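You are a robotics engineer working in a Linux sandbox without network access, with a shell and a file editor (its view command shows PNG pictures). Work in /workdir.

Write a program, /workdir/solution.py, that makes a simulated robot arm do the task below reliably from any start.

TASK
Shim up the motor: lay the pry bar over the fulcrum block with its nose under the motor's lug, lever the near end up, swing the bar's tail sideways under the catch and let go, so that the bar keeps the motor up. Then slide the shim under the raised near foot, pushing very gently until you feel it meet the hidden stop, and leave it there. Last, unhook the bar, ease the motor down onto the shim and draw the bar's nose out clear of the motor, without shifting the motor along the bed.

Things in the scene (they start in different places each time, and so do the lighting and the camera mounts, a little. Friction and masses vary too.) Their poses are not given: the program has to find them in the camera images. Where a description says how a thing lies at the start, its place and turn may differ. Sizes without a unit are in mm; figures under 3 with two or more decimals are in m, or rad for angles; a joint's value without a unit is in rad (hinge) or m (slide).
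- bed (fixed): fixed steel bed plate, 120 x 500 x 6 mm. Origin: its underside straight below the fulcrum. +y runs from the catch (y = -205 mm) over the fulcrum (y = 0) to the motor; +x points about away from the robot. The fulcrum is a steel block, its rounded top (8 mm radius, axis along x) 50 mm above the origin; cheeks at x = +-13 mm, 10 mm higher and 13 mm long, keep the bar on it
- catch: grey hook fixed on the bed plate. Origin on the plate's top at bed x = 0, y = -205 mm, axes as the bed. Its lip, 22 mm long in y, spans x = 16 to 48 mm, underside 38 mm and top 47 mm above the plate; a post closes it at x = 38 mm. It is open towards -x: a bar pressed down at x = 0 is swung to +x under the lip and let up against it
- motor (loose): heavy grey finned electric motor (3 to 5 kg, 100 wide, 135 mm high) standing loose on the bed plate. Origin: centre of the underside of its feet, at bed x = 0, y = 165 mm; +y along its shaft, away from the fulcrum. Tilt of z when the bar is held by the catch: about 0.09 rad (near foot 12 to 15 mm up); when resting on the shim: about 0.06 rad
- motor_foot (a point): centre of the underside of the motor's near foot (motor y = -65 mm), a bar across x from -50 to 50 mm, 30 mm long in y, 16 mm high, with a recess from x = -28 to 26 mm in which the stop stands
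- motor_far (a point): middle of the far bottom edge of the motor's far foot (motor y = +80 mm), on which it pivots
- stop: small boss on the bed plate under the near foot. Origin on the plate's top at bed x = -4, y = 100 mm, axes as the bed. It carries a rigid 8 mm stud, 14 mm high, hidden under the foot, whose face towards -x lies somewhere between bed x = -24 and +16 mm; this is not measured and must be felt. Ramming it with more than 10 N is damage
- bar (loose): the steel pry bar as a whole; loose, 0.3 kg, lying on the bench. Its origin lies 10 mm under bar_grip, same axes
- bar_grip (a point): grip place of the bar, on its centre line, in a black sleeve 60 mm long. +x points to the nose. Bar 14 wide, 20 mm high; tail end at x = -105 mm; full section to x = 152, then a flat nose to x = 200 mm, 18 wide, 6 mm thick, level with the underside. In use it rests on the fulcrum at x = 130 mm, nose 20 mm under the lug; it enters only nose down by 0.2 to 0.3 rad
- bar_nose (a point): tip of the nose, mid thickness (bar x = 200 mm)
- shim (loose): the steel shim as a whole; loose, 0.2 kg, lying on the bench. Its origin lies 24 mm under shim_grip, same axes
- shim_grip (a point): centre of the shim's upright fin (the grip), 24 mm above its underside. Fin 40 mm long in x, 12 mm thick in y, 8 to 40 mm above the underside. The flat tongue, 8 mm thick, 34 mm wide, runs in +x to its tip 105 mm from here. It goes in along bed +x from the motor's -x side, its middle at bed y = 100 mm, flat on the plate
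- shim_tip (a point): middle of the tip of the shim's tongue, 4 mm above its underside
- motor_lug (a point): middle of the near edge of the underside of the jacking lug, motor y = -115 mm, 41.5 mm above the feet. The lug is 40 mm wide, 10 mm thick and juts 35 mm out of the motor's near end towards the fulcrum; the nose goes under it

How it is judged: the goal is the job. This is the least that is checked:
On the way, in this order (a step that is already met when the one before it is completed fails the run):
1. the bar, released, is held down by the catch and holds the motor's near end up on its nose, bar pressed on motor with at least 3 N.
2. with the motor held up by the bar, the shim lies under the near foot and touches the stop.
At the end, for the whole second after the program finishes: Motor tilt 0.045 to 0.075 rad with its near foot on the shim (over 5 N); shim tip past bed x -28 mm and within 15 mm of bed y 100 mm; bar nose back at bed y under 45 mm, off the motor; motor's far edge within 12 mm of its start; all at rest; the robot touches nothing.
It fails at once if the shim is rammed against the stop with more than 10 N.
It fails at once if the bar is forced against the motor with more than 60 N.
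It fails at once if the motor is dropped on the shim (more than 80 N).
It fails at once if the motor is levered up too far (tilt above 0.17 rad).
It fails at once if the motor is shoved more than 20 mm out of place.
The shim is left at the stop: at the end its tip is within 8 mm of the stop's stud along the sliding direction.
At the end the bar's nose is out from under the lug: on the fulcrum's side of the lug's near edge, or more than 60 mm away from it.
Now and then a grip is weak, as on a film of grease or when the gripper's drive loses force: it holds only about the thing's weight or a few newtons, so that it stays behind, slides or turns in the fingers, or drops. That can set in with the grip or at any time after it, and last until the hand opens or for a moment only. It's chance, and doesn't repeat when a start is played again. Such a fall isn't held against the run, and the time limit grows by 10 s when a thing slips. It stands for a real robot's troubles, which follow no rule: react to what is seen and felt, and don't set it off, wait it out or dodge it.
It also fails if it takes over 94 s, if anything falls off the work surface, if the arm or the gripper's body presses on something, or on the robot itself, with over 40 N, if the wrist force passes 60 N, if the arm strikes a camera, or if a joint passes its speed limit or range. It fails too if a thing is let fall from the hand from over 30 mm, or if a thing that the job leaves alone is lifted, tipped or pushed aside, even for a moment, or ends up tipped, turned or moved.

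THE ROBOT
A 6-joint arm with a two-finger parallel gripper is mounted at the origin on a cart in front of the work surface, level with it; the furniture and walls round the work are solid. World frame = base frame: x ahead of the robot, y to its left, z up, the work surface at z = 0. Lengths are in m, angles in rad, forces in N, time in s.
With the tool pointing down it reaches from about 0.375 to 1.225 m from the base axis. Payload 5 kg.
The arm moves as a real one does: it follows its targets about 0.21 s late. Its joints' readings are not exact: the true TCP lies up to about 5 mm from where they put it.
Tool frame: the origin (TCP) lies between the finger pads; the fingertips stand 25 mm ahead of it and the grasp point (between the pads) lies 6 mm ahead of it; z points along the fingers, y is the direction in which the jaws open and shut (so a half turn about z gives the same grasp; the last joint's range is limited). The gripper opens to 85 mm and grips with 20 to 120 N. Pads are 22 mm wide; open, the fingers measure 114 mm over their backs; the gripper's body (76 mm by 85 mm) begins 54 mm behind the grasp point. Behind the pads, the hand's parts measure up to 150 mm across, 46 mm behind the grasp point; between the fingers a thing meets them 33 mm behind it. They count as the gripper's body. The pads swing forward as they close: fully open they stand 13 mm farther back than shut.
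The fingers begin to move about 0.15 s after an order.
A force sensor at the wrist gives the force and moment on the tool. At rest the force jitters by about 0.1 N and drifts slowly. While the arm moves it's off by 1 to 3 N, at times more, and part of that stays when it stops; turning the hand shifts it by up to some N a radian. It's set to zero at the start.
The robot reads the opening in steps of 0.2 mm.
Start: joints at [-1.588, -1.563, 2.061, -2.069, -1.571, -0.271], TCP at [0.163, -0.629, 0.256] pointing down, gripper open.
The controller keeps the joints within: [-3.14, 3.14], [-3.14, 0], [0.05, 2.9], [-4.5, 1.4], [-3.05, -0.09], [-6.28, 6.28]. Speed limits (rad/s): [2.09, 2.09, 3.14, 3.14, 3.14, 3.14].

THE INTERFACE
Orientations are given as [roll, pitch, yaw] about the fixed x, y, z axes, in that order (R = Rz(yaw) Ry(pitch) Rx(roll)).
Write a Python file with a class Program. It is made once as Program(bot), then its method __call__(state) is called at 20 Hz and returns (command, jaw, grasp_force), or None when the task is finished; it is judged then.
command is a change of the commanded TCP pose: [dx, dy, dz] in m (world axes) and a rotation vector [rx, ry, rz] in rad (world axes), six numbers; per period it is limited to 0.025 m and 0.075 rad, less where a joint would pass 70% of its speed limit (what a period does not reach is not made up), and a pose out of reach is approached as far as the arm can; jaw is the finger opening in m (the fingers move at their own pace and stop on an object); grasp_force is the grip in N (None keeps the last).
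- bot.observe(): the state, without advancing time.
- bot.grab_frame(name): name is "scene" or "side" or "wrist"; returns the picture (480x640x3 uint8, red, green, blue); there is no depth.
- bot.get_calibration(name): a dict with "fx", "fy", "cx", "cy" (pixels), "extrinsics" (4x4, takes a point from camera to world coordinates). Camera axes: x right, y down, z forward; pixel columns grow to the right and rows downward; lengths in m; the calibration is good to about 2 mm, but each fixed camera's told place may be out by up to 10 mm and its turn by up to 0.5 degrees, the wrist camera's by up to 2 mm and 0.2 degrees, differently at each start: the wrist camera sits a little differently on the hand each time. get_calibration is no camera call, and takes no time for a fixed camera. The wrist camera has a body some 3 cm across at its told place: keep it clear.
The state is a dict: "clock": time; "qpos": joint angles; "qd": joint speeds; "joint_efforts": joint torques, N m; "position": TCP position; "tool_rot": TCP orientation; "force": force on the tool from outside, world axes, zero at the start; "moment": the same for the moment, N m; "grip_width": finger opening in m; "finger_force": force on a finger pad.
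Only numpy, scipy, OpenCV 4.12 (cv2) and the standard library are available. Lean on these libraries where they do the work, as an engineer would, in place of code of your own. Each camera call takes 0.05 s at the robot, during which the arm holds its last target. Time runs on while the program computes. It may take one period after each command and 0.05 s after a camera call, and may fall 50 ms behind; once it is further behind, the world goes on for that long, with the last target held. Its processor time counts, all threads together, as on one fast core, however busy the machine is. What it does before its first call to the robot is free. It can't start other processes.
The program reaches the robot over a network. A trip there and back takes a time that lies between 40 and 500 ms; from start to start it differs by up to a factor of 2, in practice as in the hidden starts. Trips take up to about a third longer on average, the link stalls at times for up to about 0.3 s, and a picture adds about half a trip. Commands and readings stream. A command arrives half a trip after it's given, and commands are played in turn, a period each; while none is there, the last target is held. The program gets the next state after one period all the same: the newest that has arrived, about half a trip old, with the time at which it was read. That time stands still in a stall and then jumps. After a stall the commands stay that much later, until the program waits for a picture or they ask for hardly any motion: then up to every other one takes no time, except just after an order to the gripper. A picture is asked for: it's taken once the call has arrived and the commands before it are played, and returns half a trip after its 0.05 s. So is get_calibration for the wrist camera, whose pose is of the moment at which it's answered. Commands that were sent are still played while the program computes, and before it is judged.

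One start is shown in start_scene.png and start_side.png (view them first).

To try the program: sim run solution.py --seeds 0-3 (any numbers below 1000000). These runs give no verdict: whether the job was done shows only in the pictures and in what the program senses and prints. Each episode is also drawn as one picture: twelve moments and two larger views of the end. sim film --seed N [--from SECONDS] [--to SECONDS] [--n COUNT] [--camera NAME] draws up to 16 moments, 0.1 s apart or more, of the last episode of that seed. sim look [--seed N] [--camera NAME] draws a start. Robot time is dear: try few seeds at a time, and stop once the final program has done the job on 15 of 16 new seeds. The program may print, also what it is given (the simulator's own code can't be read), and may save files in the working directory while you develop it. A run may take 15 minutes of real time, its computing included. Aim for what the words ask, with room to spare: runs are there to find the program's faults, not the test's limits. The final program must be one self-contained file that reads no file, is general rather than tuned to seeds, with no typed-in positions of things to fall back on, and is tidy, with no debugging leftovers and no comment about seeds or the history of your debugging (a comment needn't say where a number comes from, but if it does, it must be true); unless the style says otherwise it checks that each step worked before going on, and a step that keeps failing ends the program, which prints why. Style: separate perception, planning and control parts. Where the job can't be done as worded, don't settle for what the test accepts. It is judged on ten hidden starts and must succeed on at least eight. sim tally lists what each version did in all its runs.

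```bash
cd /workdir; ls -la; sim --help; nproc; python3 -c "import cv2,scipy,numpy;print(cv2.__version__,scipy.__version__,numpy.__version__)"; python3 -c "import matplotlib"
```

View /workdir/start_scene.png

View /workdir/start_side.png

```text
total 1112
drwxr-xr-x  3 agent agent   4096 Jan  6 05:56 .
drwxr-xr-x 23 root  root    4096 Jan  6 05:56 ..
drwxr-xr-x  2 agent agent   4096 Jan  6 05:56 pics
-rw-r--r--  1 agent agent 536279 Jan  1  1970 start_scene.png
-rw-r--r--  1 agent agent 589629 Jan  1  1970 start_side.png
usage: sim [-h] {run,look,film,tally} ...

positional arguments:
  {run,look,film,tally}

options:
  -h, --help            show this help message and exit
4
4.12.0 1.16.1 2.3.5
Traceback (most recent call last):
  File "<string>", line 1, in <module>
    import matplotlib
ModuleNotFoundError: No module named 'matplotlib'
```

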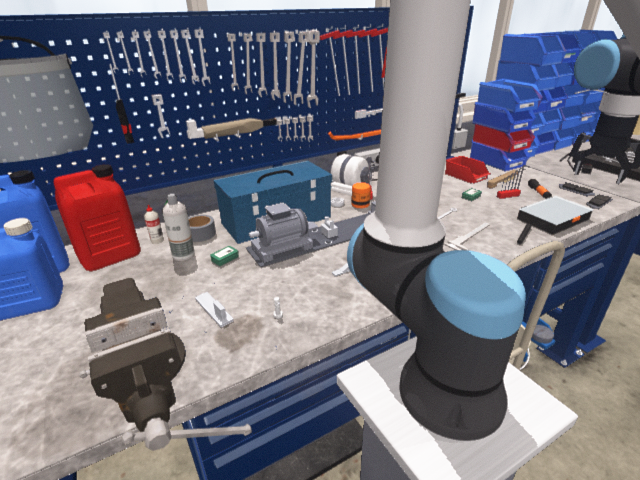

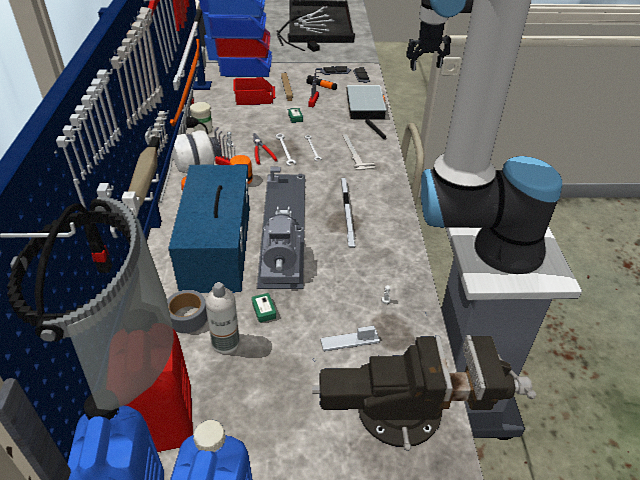

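```bash
cd /workdir; for c in run look film tally; do sim $c --help; done; ls pics; for s in 1 2 3; do sim look --seed $s --camera side; done; sim look --seed 1 --camera wrist
```

```text
usage: sim run [-h] [--seeds SEEDS] [--film] program

positional arguments:
  program

options:
  -h, --help     show this help message and exit
  --seeds SEEDS
  --film
usage: sim look [-h] [--seed SEED] [--camera CAMERA]

options:
  -h, --help       show this help message and exit
  --seed SEED
  --camera CAMERA
usage: sim film [-h] [--seed SEED] [--from START] [--to STOP] [--n N]
                [--camera CAMERA]

options:
  -h, --help       show this help message and exit
  --seed SEED
  --from START
  --to STOP
  --n N
  --camera CAMERA
usage: sim tally [-h] [program]

positional arguments:
  program

options:
  -h, --help  show this help message and exit
picture: /workdir/pics/look_1.png
picture: /workdir/pics/look_2.png
picture: /workdir/pics/look_3.png
picture: /workdir/pics/look_4.png
```

View /workdir/pics/look_1.png

View /workdir/pics/look_2.png

View /workdir/pics/look_3.png

View /workdir/pics/look_4.png

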